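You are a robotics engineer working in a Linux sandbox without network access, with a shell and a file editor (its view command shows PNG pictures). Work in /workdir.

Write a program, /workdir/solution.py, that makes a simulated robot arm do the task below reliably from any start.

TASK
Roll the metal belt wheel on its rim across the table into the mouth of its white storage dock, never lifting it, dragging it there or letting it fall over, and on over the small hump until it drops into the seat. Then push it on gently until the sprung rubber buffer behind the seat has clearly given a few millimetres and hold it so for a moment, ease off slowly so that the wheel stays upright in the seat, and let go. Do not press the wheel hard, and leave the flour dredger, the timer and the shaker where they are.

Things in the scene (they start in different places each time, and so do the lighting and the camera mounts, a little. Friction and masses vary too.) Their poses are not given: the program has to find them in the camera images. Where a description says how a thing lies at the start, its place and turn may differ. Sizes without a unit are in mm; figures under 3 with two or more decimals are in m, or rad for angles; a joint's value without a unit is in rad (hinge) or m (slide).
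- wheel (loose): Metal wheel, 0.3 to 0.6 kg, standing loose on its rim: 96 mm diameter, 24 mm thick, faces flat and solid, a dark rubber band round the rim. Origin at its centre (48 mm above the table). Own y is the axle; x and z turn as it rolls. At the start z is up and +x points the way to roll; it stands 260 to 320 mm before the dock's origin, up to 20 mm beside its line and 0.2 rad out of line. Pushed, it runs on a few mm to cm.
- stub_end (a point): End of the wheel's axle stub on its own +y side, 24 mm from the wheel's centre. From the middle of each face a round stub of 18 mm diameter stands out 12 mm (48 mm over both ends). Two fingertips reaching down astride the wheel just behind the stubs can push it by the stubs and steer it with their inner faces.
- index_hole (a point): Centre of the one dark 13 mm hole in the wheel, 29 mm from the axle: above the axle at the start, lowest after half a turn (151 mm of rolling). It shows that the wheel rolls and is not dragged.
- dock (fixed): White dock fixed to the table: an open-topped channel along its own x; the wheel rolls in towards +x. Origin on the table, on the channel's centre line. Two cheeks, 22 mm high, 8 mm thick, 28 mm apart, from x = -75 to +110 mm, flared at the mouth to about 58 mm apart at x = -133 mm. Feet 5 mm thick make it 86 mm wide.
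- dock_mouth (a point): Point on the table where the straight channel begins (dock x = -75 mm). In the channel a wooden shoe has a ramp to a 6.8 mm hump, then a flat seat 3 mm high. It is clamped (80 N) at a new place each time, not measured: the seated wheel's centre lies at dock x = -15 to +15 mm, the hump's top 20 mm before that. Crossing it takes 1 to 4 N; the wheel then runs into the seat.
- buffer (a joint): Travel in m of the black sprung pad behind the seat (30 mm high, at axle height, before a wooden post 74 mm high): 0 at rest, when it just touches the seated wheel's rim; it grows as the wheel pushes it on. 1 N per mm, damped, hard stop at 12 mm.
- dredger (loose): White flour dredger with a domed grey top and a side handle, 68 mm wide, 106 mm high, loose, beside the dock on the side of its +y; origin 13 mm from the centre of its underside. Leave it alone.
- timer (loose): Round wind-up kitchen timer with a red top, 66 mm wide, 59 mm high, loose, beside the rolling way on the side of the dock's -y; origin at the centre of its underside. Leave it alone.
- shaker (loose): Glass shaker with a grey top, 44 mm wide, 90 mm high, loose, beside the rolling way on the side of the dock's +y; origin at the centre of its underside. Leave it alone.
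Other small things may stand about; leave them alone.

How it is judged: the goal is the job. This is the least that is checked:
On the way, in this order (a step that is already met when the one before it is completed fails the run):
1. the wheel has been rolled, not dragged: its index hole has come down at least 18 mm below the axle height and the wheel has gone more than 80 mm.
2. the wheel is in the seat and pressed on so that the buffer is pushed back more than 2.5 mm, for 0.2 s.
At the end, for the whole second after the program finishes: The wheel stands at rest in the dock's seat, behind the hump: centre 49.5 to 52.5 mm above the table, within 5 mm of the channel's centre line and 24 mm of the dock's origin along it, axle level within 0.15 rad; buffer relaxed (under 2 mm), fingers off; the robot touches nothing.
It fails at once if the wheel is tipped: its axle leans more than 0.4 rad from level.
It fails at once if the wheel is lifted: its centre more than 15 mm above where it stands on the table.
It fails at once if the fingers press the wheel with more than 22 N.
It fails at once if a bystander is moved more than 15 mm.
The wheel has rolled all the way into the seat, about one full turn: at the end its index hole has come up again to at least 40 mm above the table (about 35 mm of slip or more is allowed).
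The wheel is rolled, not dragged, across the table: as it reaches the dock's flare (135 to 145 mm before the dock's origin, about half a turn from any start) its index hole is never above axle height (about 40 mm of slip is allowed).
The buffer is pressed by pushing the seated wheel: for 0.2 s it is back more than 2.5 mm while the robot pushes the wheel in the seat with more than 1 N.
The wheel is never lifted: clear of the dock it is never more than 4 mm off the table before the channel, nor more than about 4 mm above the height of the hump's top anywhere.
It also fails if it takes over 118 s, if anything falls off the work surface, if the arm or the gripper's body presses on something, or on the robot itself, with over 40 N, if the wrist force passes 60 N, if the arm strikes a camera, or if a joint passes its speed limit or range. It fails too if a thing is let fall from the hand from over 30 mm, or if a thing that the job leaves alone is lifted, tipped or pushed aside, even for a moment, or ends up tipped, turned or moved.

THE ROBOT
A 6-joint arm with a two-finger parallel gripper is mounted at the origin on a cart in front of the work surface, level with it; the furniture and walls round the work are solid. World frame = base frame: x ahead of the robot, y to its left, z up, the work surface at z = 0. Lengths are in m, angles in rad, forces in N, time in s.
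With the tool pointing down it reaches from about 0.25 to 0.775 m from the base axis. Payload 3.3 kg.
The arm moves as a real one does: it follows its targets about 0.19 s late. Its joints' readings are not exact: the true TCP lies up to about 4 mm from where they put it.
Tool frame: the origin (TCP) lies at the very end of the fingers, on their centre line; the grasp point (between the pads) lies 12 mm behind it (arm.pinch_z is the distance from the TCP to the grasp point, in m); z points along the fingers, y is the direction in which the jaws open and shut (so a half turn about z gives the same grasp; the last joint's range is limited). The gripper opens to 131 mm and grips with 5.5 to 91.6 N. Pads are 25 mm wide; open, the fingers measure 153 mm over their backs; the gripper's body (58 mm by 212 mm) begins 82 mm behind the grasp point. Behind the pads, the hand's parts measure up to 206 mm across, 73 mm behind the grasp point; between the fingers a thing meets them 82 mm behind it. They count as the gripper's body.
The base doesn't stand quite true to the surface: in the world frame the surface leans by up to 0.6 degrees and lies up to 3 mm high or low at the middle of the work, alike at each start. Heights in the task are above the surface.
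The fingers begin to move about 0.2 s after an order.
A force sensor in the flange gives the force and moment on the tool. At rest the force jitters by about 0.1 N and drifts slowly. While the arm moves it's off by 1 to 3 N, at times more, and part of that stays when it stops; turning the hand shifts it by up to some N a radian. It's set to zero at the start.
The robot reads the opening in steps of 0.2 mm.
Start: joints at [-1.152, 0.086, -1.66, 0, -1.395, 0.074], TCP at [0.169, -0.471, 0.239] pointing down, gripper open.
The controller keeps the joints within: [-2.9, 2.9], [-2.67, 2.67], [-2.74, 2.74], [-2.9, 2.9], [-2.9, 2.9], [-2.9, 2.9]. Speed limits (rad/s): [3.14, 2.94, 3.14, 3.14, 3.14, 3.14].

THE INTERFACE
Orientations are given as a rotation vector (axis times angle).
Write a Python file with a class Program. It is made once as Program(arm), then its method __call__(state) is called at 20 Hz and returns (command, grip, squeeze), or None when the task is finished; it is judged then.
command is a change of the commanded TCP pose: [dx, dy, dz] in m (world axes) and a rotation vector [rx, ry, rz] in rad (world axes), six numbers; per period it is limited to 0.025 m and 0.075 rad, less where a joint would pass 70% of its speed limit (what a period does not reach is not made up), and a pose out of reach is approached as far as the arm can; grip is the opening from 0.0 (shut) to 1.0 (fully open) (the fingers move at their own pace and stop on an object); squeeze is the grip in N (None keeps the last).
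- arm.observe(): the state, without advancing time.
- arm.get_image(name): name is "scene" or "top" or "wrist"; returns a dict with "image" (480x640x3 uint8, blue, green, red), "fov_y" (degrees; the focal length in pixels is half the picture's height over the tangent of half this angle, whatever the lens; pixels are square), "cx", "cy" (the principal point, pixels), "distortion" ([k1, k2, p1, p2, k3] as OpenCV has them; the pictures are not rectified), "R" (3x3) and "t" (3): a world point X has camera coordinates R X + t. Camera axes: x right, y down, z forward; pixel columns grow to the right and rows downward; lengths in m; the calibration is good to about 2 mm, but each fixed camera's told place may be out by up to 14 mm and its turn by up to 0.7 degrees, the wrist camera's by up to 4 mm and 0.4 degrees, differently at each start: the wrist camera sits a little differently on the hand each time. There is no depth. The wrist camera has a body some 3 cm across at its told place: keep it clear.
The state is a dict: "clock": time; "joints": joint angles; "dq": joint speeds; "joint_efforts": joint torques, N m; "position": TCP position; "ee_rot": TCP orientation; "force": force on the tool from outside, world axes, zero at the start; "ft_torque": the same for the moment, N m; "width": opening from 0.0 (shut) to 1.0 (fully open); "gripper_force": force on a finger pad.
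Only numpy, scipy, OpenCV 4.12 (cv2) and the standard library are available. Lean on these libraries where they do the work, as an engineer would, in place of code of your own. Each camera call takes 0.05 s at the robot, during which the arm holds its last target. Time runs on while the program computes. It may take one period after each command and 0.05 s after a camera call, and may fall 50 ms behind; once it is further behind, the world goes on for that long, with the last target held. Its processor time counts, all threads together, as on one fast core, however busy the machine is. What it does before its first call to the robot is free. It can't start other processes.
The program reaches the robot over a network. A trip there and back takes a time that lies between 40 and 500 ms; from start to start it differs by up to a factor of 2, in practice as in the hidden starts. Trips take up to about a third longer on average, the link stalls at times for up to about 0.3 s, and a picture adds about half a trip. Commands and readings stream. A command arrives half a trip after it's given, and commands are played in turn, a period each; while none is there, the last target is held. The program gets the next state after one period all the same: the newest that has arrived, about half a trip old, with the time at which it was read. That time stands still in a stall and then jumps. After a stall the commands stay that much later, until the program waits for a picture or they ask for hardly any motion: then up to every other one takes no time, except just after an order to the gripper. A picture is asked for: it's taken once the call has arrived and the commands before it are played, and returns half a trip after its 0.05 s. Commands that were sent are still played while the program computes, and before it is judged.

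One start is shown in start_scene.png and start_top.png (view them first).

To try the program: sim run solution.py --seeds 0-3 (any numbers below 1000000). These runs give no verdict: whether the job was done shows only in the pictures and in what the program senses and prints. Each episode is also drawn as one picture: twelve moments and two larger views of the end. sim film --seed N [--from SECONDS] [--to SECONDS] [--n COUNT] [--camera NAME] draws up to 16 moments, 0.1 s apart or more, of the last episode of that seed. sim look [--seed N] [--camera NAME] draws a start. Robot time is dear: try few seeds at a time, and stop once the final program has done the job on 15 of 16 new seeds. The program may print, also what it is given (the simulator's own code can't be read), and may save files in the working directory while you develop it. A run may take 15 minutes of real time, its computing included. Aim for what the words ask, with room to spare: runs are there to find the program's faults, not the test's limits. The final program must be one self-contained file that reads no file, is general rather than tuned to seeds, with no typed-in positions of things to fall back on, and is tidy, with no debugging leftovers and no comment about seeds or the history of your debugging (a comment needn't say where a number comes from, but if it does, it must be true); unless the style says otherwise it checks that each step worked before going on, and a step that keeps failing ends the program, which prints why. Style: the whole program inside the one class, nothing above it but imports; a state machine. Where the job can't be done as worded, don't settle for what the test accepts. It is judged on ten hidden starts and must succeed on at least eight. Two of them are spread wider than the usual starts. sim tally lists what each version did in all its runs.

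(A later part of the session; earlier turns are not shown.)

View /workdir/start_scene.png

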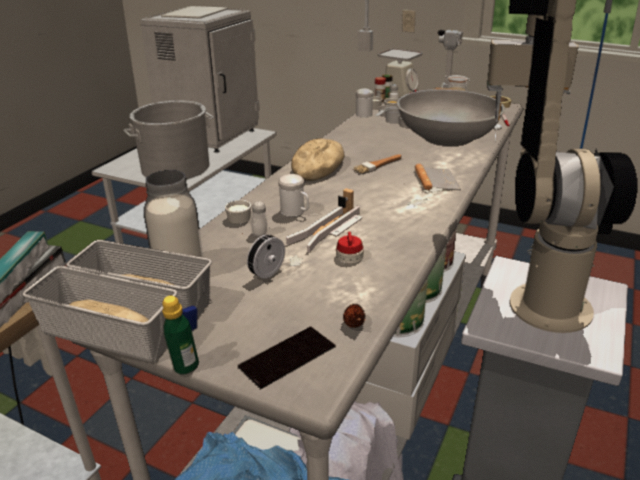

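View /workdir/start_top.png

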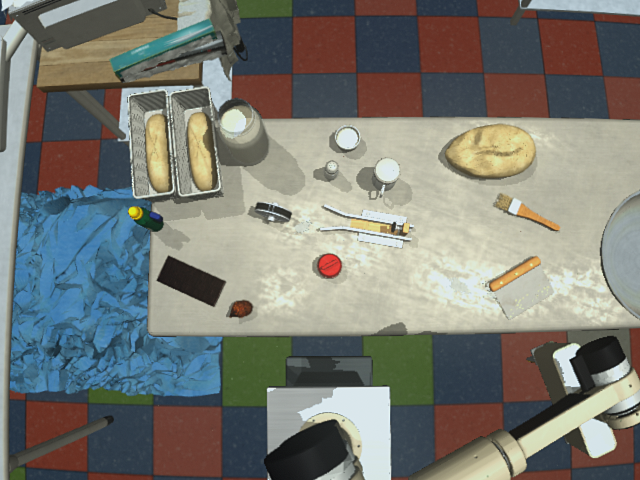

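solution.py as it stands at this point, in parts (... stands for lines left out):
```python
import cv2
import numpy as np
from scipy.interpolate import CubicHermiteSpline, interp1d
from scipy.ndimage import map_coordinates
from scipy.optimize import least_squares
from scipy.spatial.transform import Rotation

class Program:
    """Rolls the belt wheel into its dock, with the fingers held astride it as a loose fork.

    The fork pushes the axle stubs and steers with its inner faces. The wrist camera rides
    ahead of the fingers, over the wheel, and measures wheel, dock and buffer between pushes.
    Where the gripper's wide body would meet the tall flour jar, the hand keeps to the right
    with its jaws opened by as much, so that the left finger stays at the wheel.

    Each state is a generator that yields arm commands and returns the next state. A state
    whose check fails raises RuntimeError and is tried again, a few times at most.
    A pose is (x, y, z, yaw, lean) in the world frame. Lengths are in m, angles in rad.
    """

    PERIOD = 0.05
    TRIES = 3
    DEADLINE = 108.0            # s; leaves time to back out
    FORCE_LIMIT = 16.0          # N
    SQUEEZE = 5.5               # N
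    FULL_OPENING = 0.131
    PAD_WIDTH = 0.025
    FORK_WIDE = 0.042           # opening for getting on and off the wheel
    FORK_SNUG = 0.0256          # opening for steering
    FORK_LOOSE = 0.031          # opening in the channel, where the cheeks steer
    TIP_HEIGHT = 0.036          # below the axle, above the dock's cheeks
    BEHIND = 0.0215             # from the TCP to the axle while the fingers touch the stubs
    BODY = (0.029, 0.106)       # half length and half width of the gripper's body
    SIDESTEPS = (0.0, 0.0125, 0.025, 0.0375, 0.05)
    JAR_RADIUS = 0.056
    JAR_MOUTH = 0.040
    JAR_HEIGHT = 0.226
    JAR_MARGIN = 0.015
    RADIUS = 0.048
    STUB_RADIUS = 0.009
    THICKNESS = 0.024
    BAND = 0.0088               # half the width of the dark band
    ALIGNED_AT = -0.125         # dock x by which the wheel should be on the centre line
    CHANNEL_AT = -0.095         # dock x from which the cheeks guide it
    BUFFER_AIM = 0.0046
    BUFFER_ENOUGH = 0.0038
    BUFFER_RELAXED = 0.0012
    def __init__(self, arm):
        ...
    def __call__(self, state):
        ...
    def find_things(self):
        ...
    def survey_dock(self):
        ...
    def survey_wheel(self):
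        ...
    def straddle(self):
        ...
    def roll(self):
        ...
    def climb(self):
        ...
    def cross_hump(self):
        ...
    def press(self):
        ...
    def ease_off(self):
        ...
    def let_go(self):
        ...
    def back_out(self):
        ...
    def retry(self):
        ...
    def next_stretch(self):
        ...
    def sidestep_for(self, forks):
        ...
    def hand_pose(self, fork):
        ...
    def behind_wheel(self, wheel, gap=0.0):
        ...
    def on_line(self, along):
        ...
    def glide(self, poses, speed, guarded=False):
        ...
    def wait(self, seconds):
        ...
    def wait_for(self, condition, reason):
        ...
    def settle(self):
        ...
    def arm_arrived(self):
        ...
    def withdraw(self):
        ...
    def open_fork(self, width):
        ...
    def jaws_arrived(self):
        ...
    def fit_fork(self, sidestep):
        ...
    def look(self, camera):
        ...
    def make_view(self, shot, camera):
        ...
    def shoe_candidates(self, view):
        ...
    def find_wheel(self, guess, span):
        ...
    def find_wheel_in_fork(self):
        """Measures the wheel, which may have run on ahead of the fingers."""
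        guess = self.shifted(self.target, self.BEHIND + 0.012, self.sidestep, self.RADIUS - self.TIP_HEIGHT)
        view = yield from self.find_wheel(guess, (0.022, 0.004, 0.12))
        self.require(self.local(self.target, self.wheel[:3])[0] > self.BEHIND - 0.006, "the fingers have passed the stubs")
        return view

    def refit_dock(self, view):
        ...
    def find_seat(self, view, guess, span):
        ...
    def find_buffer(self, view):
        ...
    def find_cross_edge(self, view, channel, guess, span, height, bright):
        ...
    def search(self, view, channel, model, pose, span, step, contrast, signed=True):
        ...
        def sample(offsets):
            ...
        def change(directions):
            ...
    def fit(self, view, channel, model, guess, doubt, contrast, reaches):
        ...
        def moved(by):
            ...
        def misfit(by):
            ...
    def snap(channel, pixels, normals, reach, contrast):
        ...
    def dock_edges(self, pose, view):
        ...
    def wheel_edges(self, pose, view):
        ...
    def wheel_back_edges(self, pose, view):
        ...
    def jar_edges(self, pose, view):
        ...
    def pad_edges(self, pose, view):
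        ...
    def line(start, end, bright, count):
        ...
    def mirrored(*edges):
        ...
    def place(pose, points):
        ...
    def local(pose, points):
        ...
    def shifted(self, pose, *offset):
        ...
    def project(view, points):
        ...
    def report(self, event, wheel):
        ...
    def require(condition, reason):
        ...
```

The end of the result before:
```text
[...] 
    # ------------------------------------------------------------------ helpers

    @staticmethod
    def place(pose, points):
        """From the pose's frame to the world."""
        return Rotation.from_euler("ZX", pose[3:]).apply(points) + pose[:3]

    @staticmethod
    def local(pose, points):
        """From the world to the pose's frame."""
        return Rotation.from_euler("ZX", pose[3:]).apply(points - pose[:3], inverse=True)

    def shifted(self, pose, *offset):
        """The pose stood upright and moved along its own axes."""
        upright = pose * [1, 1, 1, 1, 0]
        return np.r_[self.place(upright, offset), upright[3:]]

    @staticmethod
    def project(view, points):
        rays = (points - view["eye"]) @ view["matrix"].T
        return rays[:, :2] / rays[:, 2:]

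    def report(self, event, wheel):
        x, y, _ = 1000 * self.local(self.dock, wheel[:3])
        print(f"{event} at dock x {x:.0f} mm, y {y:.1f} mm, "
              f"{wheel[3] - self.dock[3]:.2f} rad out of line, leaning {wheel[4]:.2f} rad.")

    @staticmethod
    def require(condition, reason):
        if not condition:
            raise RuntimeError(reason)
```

```bash
cd /workdir; python3 - <<'E'
s=open('solution.py').read()
a='''        self.require(self.local(self.target, self.wheel[:3])[0] > self.BEHIND - 0.006, "the fingers have passed the stubs")
'''
assert a in s
s=s.replace(a,'''        ahead = self.local(self.target, self.wheel[:3])[0]
        self.require(ahead > self.BEHIND - 0.006, "the fingers have passed the stubs")
''')
s=s.replace("with its jaws opened by as much, so that the left finger stays at the wheel.","with its jaws opened wider, so that the left finger stays at the wheel.")
open('solution.py','w').write(s)
E
sim run solution.py --seeds 1000-1003
```

```text
seed 1000: ran (54.62 s, 0.45 s of it while the program computed)
  peaks (forces smoothed over 0.04 s; joint_speed as a share of its limit): {'wrist_N': 8.14, 'joint_speed': 0.17}
  printed:
    The wheel starts at dock x -309 mm, y -10.0 mm, 0.02 rad out of line, leaning 0.00 rad.
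    The wheel enters the channel at dock x -89 mm, y 1.1 mm, 0.01 rad out of line, leaning 0.01 rad.
    Held the buffer 4.1 mm back with 7 N.
    Eased off: the buffer is 0.0 mm back.
    Done: the wheel stands in the seat at dock x 0 mm, y 1.9 mm, 0.01 rad out of line, leaning 0.01 rad.
seed 1001: ran (55.83 s, 0.3 s of it while the program computed)
  peaks (forces smoothed over 0.04 s; joint_speed as a share of its limit): {'wrist_N': 9.09, 'joint_speed': 0.16}
  printed:
    The wheel starts at dock x -306 mm, y 4.5 mm, -0.14 rad out of line, leaning 0.00 rad.
    The wheel enters the channel at dock x -81 mm, y -0.9 mm, 0.01 rad out of line, leaning 0.00 rad.
    Held the buffer 4.2 mm back with 9 N.
    Eased off: the buffer is 0.1 mm back.
    Done: the wheel stands in the seat at dock x -14 mm, y -0.7 mm, 0.00 rad out of line, leaning 0.00 rad.
seed 1002: ran (53.72 s, 0.42 s of it while the program computed)
  peaks (forces smoothed over 0.04 s; joint_speed as a share of its limit): {'wrist_N': 7.69, 'joint_speed': 0.19}
  printed:
    The wheel starts at dock x -284 mm, y -15.2 mm, 0.14 rad out of line, leaning 0.01 rad.
    The wheel enters the channel at dock x -76 mm, y 1.1 mm, 0.00 rad out of line, leaning 0.00 rad.
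    Held the buffer 4.3 mm back with 7 N.
    Eased off: the buffer is 0.0 mm back.
    Done: the wheel stands in the seat at dock x -6 mm, y 1.5 mm, 0.00 rad out of line, leaning 0.01 rad.
seed 1003: ran (58.18 s, 0.44 s of it while the program computed)
  peaks (forces smoothed over 0.04 s; joint_speed as a share of its limit): {'wrist_N': 7.49, 'joint_speed': 0.17}
  printed:
    The wheel starts at dock x -276 mm, y -6.6 mm, 0.19 rad out of line, leaning 0.01 rad.
    The wheel enters the channel at dock x -79 mm, y -0.2 mm, -0.02 rad out of line, leaning 0.01 rad.
    Held the buffer 4.3 mm back with 8 N.
    Eased off: the buffer is -0.0 mm back.
    Done: the wheel stands in the seat at dock x 8 mm, y -1.3 mm, 0.00 rad out of line, leaning 0.01 rad.
seed 1000 drawn, picture: /workdir/pics/film_24_1000.png
seed 1001 drawn, picture: /workdir/pics/film_24_1001.png
seed 1002 drawn, picture: /workdir/pics/film_24_1002.png
seed 1003 drawn, picture: /workdir/pics/film_24_1003.png
4 run
```

```bash
cd /workdir; sim run solution.py --seeds 1004-1009 | grep -v drawn
```

View /workdir/pics/film_24_1002.png

```text
seed 1004: ran (55.68 s, 0.45 s of it while the program computed)
  peaks (forces smoothed over 0.04 s; joint_speed as a share of its limit): {'wrist_N': 7.53, 'joint_speed': 0.17}
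  printed:
    The wheel starts at dock x -268 mm, y -15.2 mm, -0.09 rad out of line, leaning 0.00 rad.
    The wheel enters the channel at dock x -86 mm, y 1.0 mm, -0.00 rad out of line, leaning 0.00 rad.
    Held the buffer 4.3 mm back with 7 N.
    Eased off: the buffer is 0.0 mm back.
    Done: the wheel stands in the seat at dock x 3 mm, y 1.3 mm, 0.00 rad out of line, leaning 0.00 rad.
seed 1005: ran (51.44 s, 0.37 s of it while the program computed)
  peaks (forces smoothed over 0.04 s; joint_speed as a share of its limit): {'wrist_N': 6.99, 'joint_speed': 0.17}
  printed:
    The wheel starts at dock x -262 mm, y -15.9 mm, 0.09 rad out of line, leaning 0.01 rad.
    The wheel enters the channel at dock x -86 mm, y 1.2 mm, -0.02 rad out of line, leaning 0.00 rad.
    Held the buffer 4.0 mm back with 8 N.
    Eased off: the buffer is -0.0 mm back.
    Done: the wheel stands in the seat at dock x 9 mm, y 0.6 mm, 0.00 rad out of line, leaning 0.01 rad.
seed 1006: ran (53.99 s, 0.38 s of it while the program computed)
  peaks (forces smoothed over 0.04 s; joint_speed as a share of its limit): {'wrist_N': 8.66, 'joint_speed': 0.18}
  printed:
    The wheel starts at dock x -299 mm, y -6.2 mm, 0.07 rad out of line, leaning 0.01 rad.
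    The wheel enters the channel at dock x -81 mm, y -0.3 mm, -0.03 rad out of line, leaning 0.01 rad.
    Held the buffer 4.1 mm back with 10 N.
    Eased off: the buffer is -0.1 mm back.
    Done: the wheel stands in the seat at dock x 9 mm, y -1.3 mm, -0.00 rad out of line, leaning 0.00 rad.
seed 1007: ran (51.92 s, 0.36 s of it while the program computed)
  peaks (forces smoothed over 0.04 s; joint_speed as a share of its limit): {'wrist_N': 8.63, 'joint_speed': 0.19}
  printed:
    The wheel starts at dock x -266 mm, y -4.0 mm, -0.06 rad out of line, leaning 0.01 rad.
    The wheel enters the channel at dock x -73 mm, y 1.2 mm, -0.00 rad out of line, leaning 0.01 rad.
    Held the buffer 3.9 mm back with 10 N.
    Eased off: the buffer is 0.1 mm back.
    Done: the wheel stands in the seat at dock x 2 mm, y 1.6 mm, -0.00 rad out of line, leaning 0.01 rad.
seed 1008: ran (51.97 s, 0.36 s of it while the program computed)
  peaks (forces smoothed over 0.04 s; joint_speed as a share of its limit): {'wrist_N': 8.76, 'joint_speed': 0.18}
  printed:
    The wheel starts at dock x -268 mm, y -5.4 mm, -0.09 rad out of line, leaning 0.01 rad.
    The wheel enters the channel at dock x -94 mm, y 1.3 mm, 0.01 rad out of line, leaning 0.01 rad.
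    Held the buffer 4.1 mm back with 9 N.
    Eased off: the buffer is 0.1 mm back.
    Done: the wheel stands in the seat at dock x 13 mm, y 2.4 mm, 0.00 rad out of line, leaning 0.01 rad.
seed 1009: ran (58.58 s, 0.13 s of it while the program computed)
  peaks (forces smoothed over 0.04 s; joint_speed as a share of its limit): {'wrist_N': 7.26, 'joint_speed': 0.19}
  printed:
    The wheel starts at dock x -282 mm, y 1.2 mm, -0.19 rad out of line, leaning 0.01 rad.
    The wheel enters the channel at dock x -77 mm, y 1.2 mm, 0.01 rad out of line, leaning 0.01 rad.
    Held the buffer 3.8 mm back with 8 N.
    Eased off: the buffer is -0.1 mm back.
    Done: the wheel stands in the seat at dock x 9 mm, y 2.1 mm, 0.00 rad out of line, leaning 0.01 rad.
6 run
```

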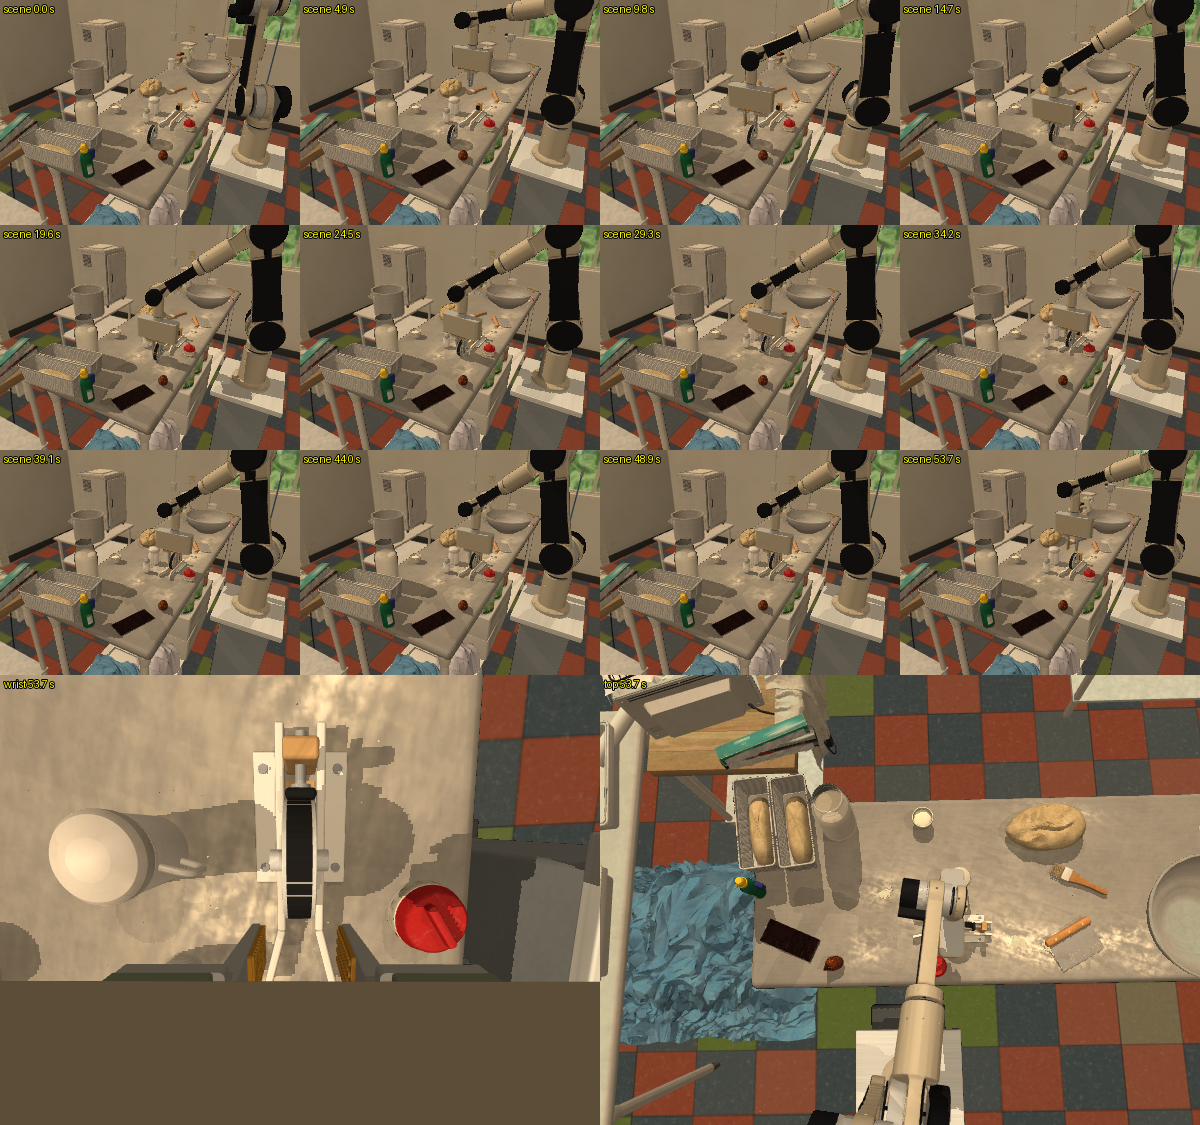

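```bash
cd /workdir; sim run solution.py --seeds 1010,1011,1012,1013,1014,145 | grep -v drawn; sim tally; python3 -c "
import cv2,glob,numpy as np
o=[]
for s in list(range(1000,1015))+[145]:
    f=sorted(glob.glob(f'pics/film_*_{s}.png'))[-1];im=cv2.imread(f)
    t=im[675:990,40:520].copy();cv2.putText(t,str(s),(5,40),0,.8,(0,0,255),2);o.append(t)
cv2.imwrite('m.png',np.vstack([np.hstack(o[i:i+4]) for i in range(0,16,4)]))
o=[]
for s in list(range(1000,1015))+[145]:
    f=sorted(glob.glob(f'pics/film_*_{s}.png'))[-1];im=cv2.imread(f)
    o.append(cv2.resize(np.hstack([im[75:165,110:220],im[525:615,1010:1120]]),None,fx=2.2,fy=2.2,interpolation=cv2.INTER_CUBIC))
cv2.imwrite('m2.png',np.vstack([np.hstack(o[i:i+4]) for i in range(0,16,4)]))"
```

View /workdir/m.png

View /workdir/m2.png

```text
seed 1010: ran (54.93 s, 0.6 s of it while the program computed)
  peaks (forces smoothed over 0.04 s; joint_speed as a share of its limit): {'wrist_N': 9.52, 'joint_speed': 0.19}
  printed:
    The wheel starts at dock x -275 mm, y -4.7 mm, -0.17 rad out of line, leaning 0.00 rad.
    The wheel enters the channel at dock x -86 mm, y 1.4 mm, -0.02 rad out of line, leaning 0.00 rad.
    Held the buffer 4.5 mm back with 10 N.
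    Eased off: the buffer is 0.1 mm back.
    Done: the wheel stands in the seat at dock x 9 mm, y 0.6 mm, -0.00 rad out of line, leaning 0.01 rad.
seed 1011: ran (58.93 s, 0.3 s of it while the program computed)
  peaks (forces smoothed over 0.04 s; joint_speed as a share of its limit): {'wrist_N': 6.83, 'joint_speed': 0.18}
  printed:
    The wheel starts at dock x -296 mm, y -3.3 mm, 0.19 rad out of line, leaning 0.00 rad.
    The wheel enters the channel at dock x -76 mm, y 0.3 mm, -0.03 rad out of line, leaning 0.00 rad.
    Held the buffer 4.2 mm back with 7 N.
    Eased off: the buffer is 0.0 mm back.
    Done: the wheel stands in the seat at dock x -12 mm, y -1.4 mm, 0.00 rad out of line, leaning 0.00 rad.
seed 1012: ran (59.49 s, 0.54 s of it while the program computed)
  peaks (forces smoothed over 0.04 s; joint_speed as a share of its limit): {'wrist_N': 8.7, 'joint_speed': 0.2}
  printed:
    The wheel starts at dock x -279 mm, y 3.2 mm, 0.19 rad out of line, leaning 0.01 rad.
    The wheel enters the channel at dock x -80 mm, y 0.3 mm, 0.00 rad out of line, leaning 0.01 rad.
    Held the buffer 4.3 mm back with 10 N.
    Eased off: the buffer is -0.0 mm back.
    Done: the wheel stands in the seat at dock x -1 mm, y 0.6 mm, 0.00 rad out of line, leaning 0.01 rad.
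seed 1013: ran (52.93 s, 0.67 s of it while the program computed)
  peaks (forces smoothed over 0.04 s; joint_speed as a share of its limit): {'wrist_N': 7.69, 'joint_speed': 0.19}
  printed:
    The wheel starts at dock x -305 mm, y -0.6 mm, 0.11 rad out of line, leaning 0.00 rad.
    The wheel enters the channel at dock x -72 mm, y 1.2 mm, 0.01 rad out of line, leaning 0.03 rad.
    Held the buffer 3.8 mm back with 9 N.
    Eased off: the buffer is -0.1 mm back.
    Done: the wheel stands in the seat at dock x 5 mm, y 2.6 mm, 0.00 rad out of line, leaning 0.00 rad.
seed 1014: ran (55.32 s, 0.84 s of it while the program computed)
  peaks (forces smoothed over 0.04 s; joint_speed as a share of its limit): {'wrist_N': 7.3, 'joint_speed': 0.2}
  printed:
    The wheel starts at dock x -305 mm, y 12.3 mm, 0.03 rad out of line, leaning 0.01 rad.
    The wheel enters the channel at dock x -74 mm, y 0.0 mm, -0.02 rad out of line, leaning 0.01 rad.
    Held the buffer 3.9 mm back with 8 N.
    Eased off: the buffer is -0.0 mm back.
    Done: the wheel stands in the seat at dock x -1 mm, y -1.0 mm, 0.00 rad out of line, leaning 0.01 rad.
seed 145: ran (65.86 s, 0.58 s of it while the program computed)
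  peaks (forces smoothed over 0.04 s; joint_speed as a share of its limit): {'wrist_N': 6.91, 'joint_speed': 0.18}
  printed:
    The wheel starts at dock x -278 mm, y -9.9 mm, -0.09 rad out of line, leaning 0.01 rad.
    The wheel enters the channel at dock x -91 mm, y 1.1 mm, -0.01 rad out of line, leaning 0.01 rad.
    Held the buffer 4.1 mm back with 7 N.
    Eased off: the buffer is 0.0 mm back.
    Done: the wheel stands in the seat at dock x 11 mm, y 1.0 mm, 0.00 rad out of line, leaning 0.01 rad.
6 run
version 1, probe0.py: 1 runs, on seeds 1; peak wrist force 0 N, highest fall 0 mm, largest shift of a thing to be left alone 0 mm
version 2, probe1.py: 1 runs, on seeds 1; peak wrist force 2 N, highest fall 0 mm, largest shift of a thing to be left alone 0 mm
version 3, dev.py: 1 runs, on seeds 1; peak wrist force 5 N, highest fall 0 mm, largest shift of a thing to be left alone 0 mm
version 4, dev.py: 1 runs, on seeds 1; peak wrist force 17 N, highest fall 0 mm, largest shift of a thing to be left alone 0 mm
version 5, dev.py: 3 runs, on seeds 4-5,8; peak wrist force 8 N, highest fall 0 mm, largest shift of a thing to be left alone 0 mm
version 6, dev.py: 4 runs, on seeds 101,115-116,131; peak wrist force 42 N, highest fall 0 mm, largest shift of a thing to be left alone 0 mm
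version 7, dev.py: 3 runs, on seeds 131,249,258; peak wrist force 7 N, highest fall 0 mm, largest shift of a thing to be left alone 0 mm
version 8, dev.py: 3 runs, on seeds 8,115-116; peak wrist force 9 N, highest fall 0 mm, largest shift of a thing to be left alone 0 mm
version 9, dev.py: 3 runs, on seeds 4,8,116; peak wrist force 9 N, highest fall 0 mm, largest shift of a thing to be left alone 0 mm
version 10, solution.py as it stands: 16 runs, on seeds 145,1000-1014; peak wrist force 10 N, highest fall 0 mm, largest shift of a thing to be left alone 0 mm
```

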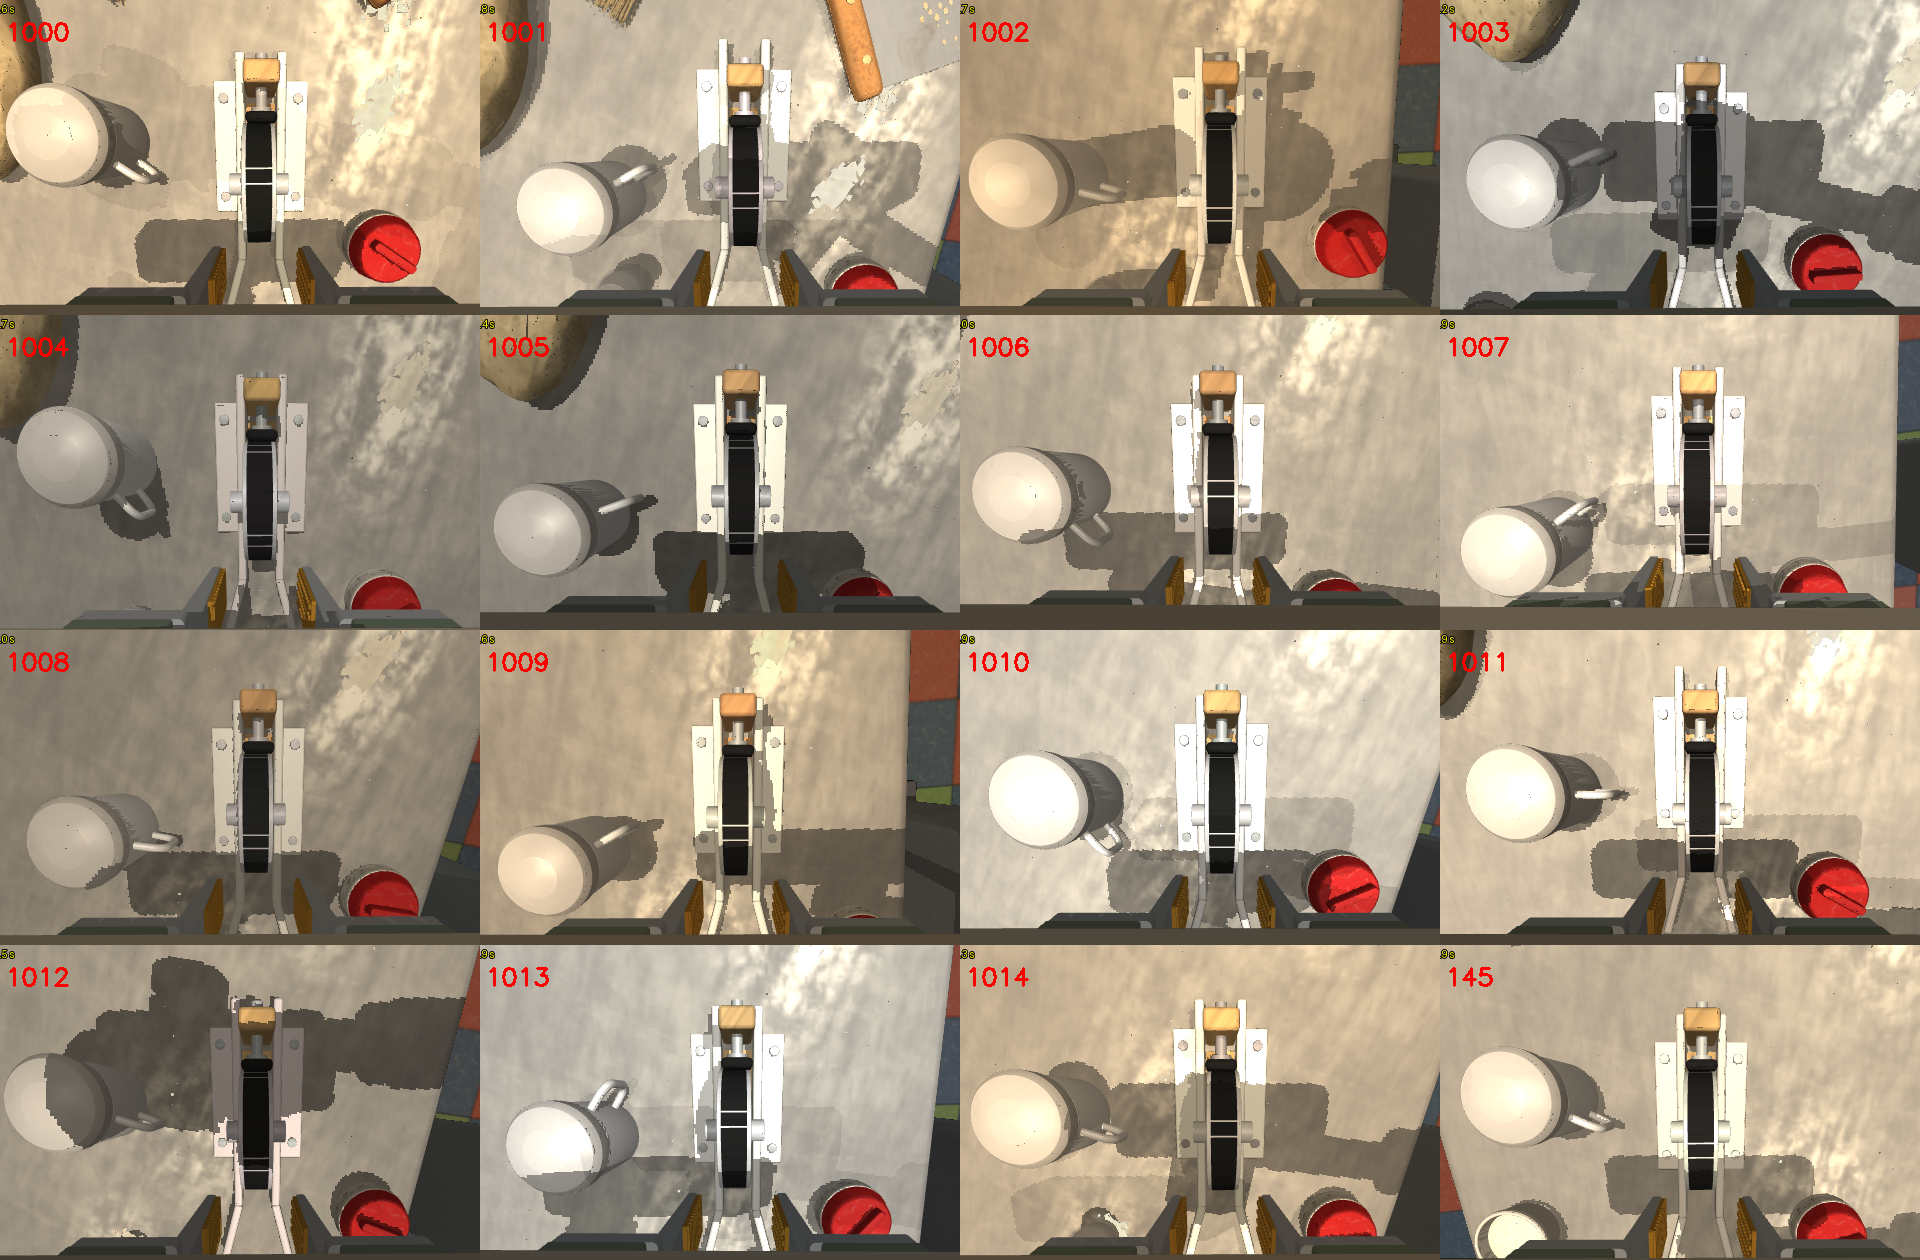

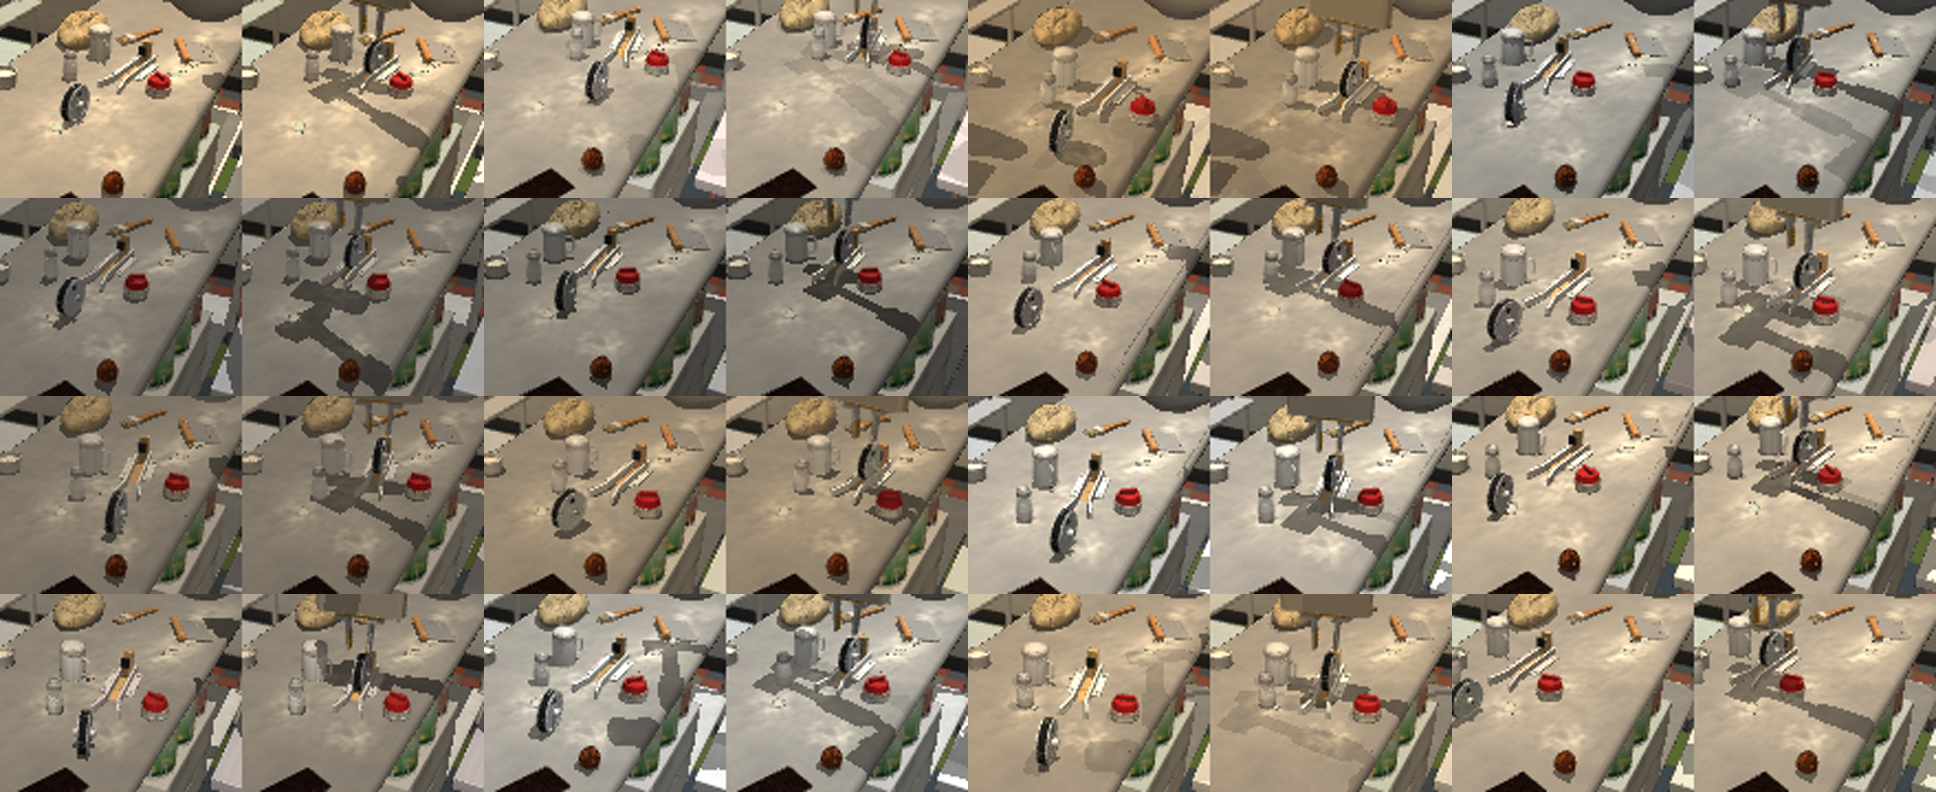

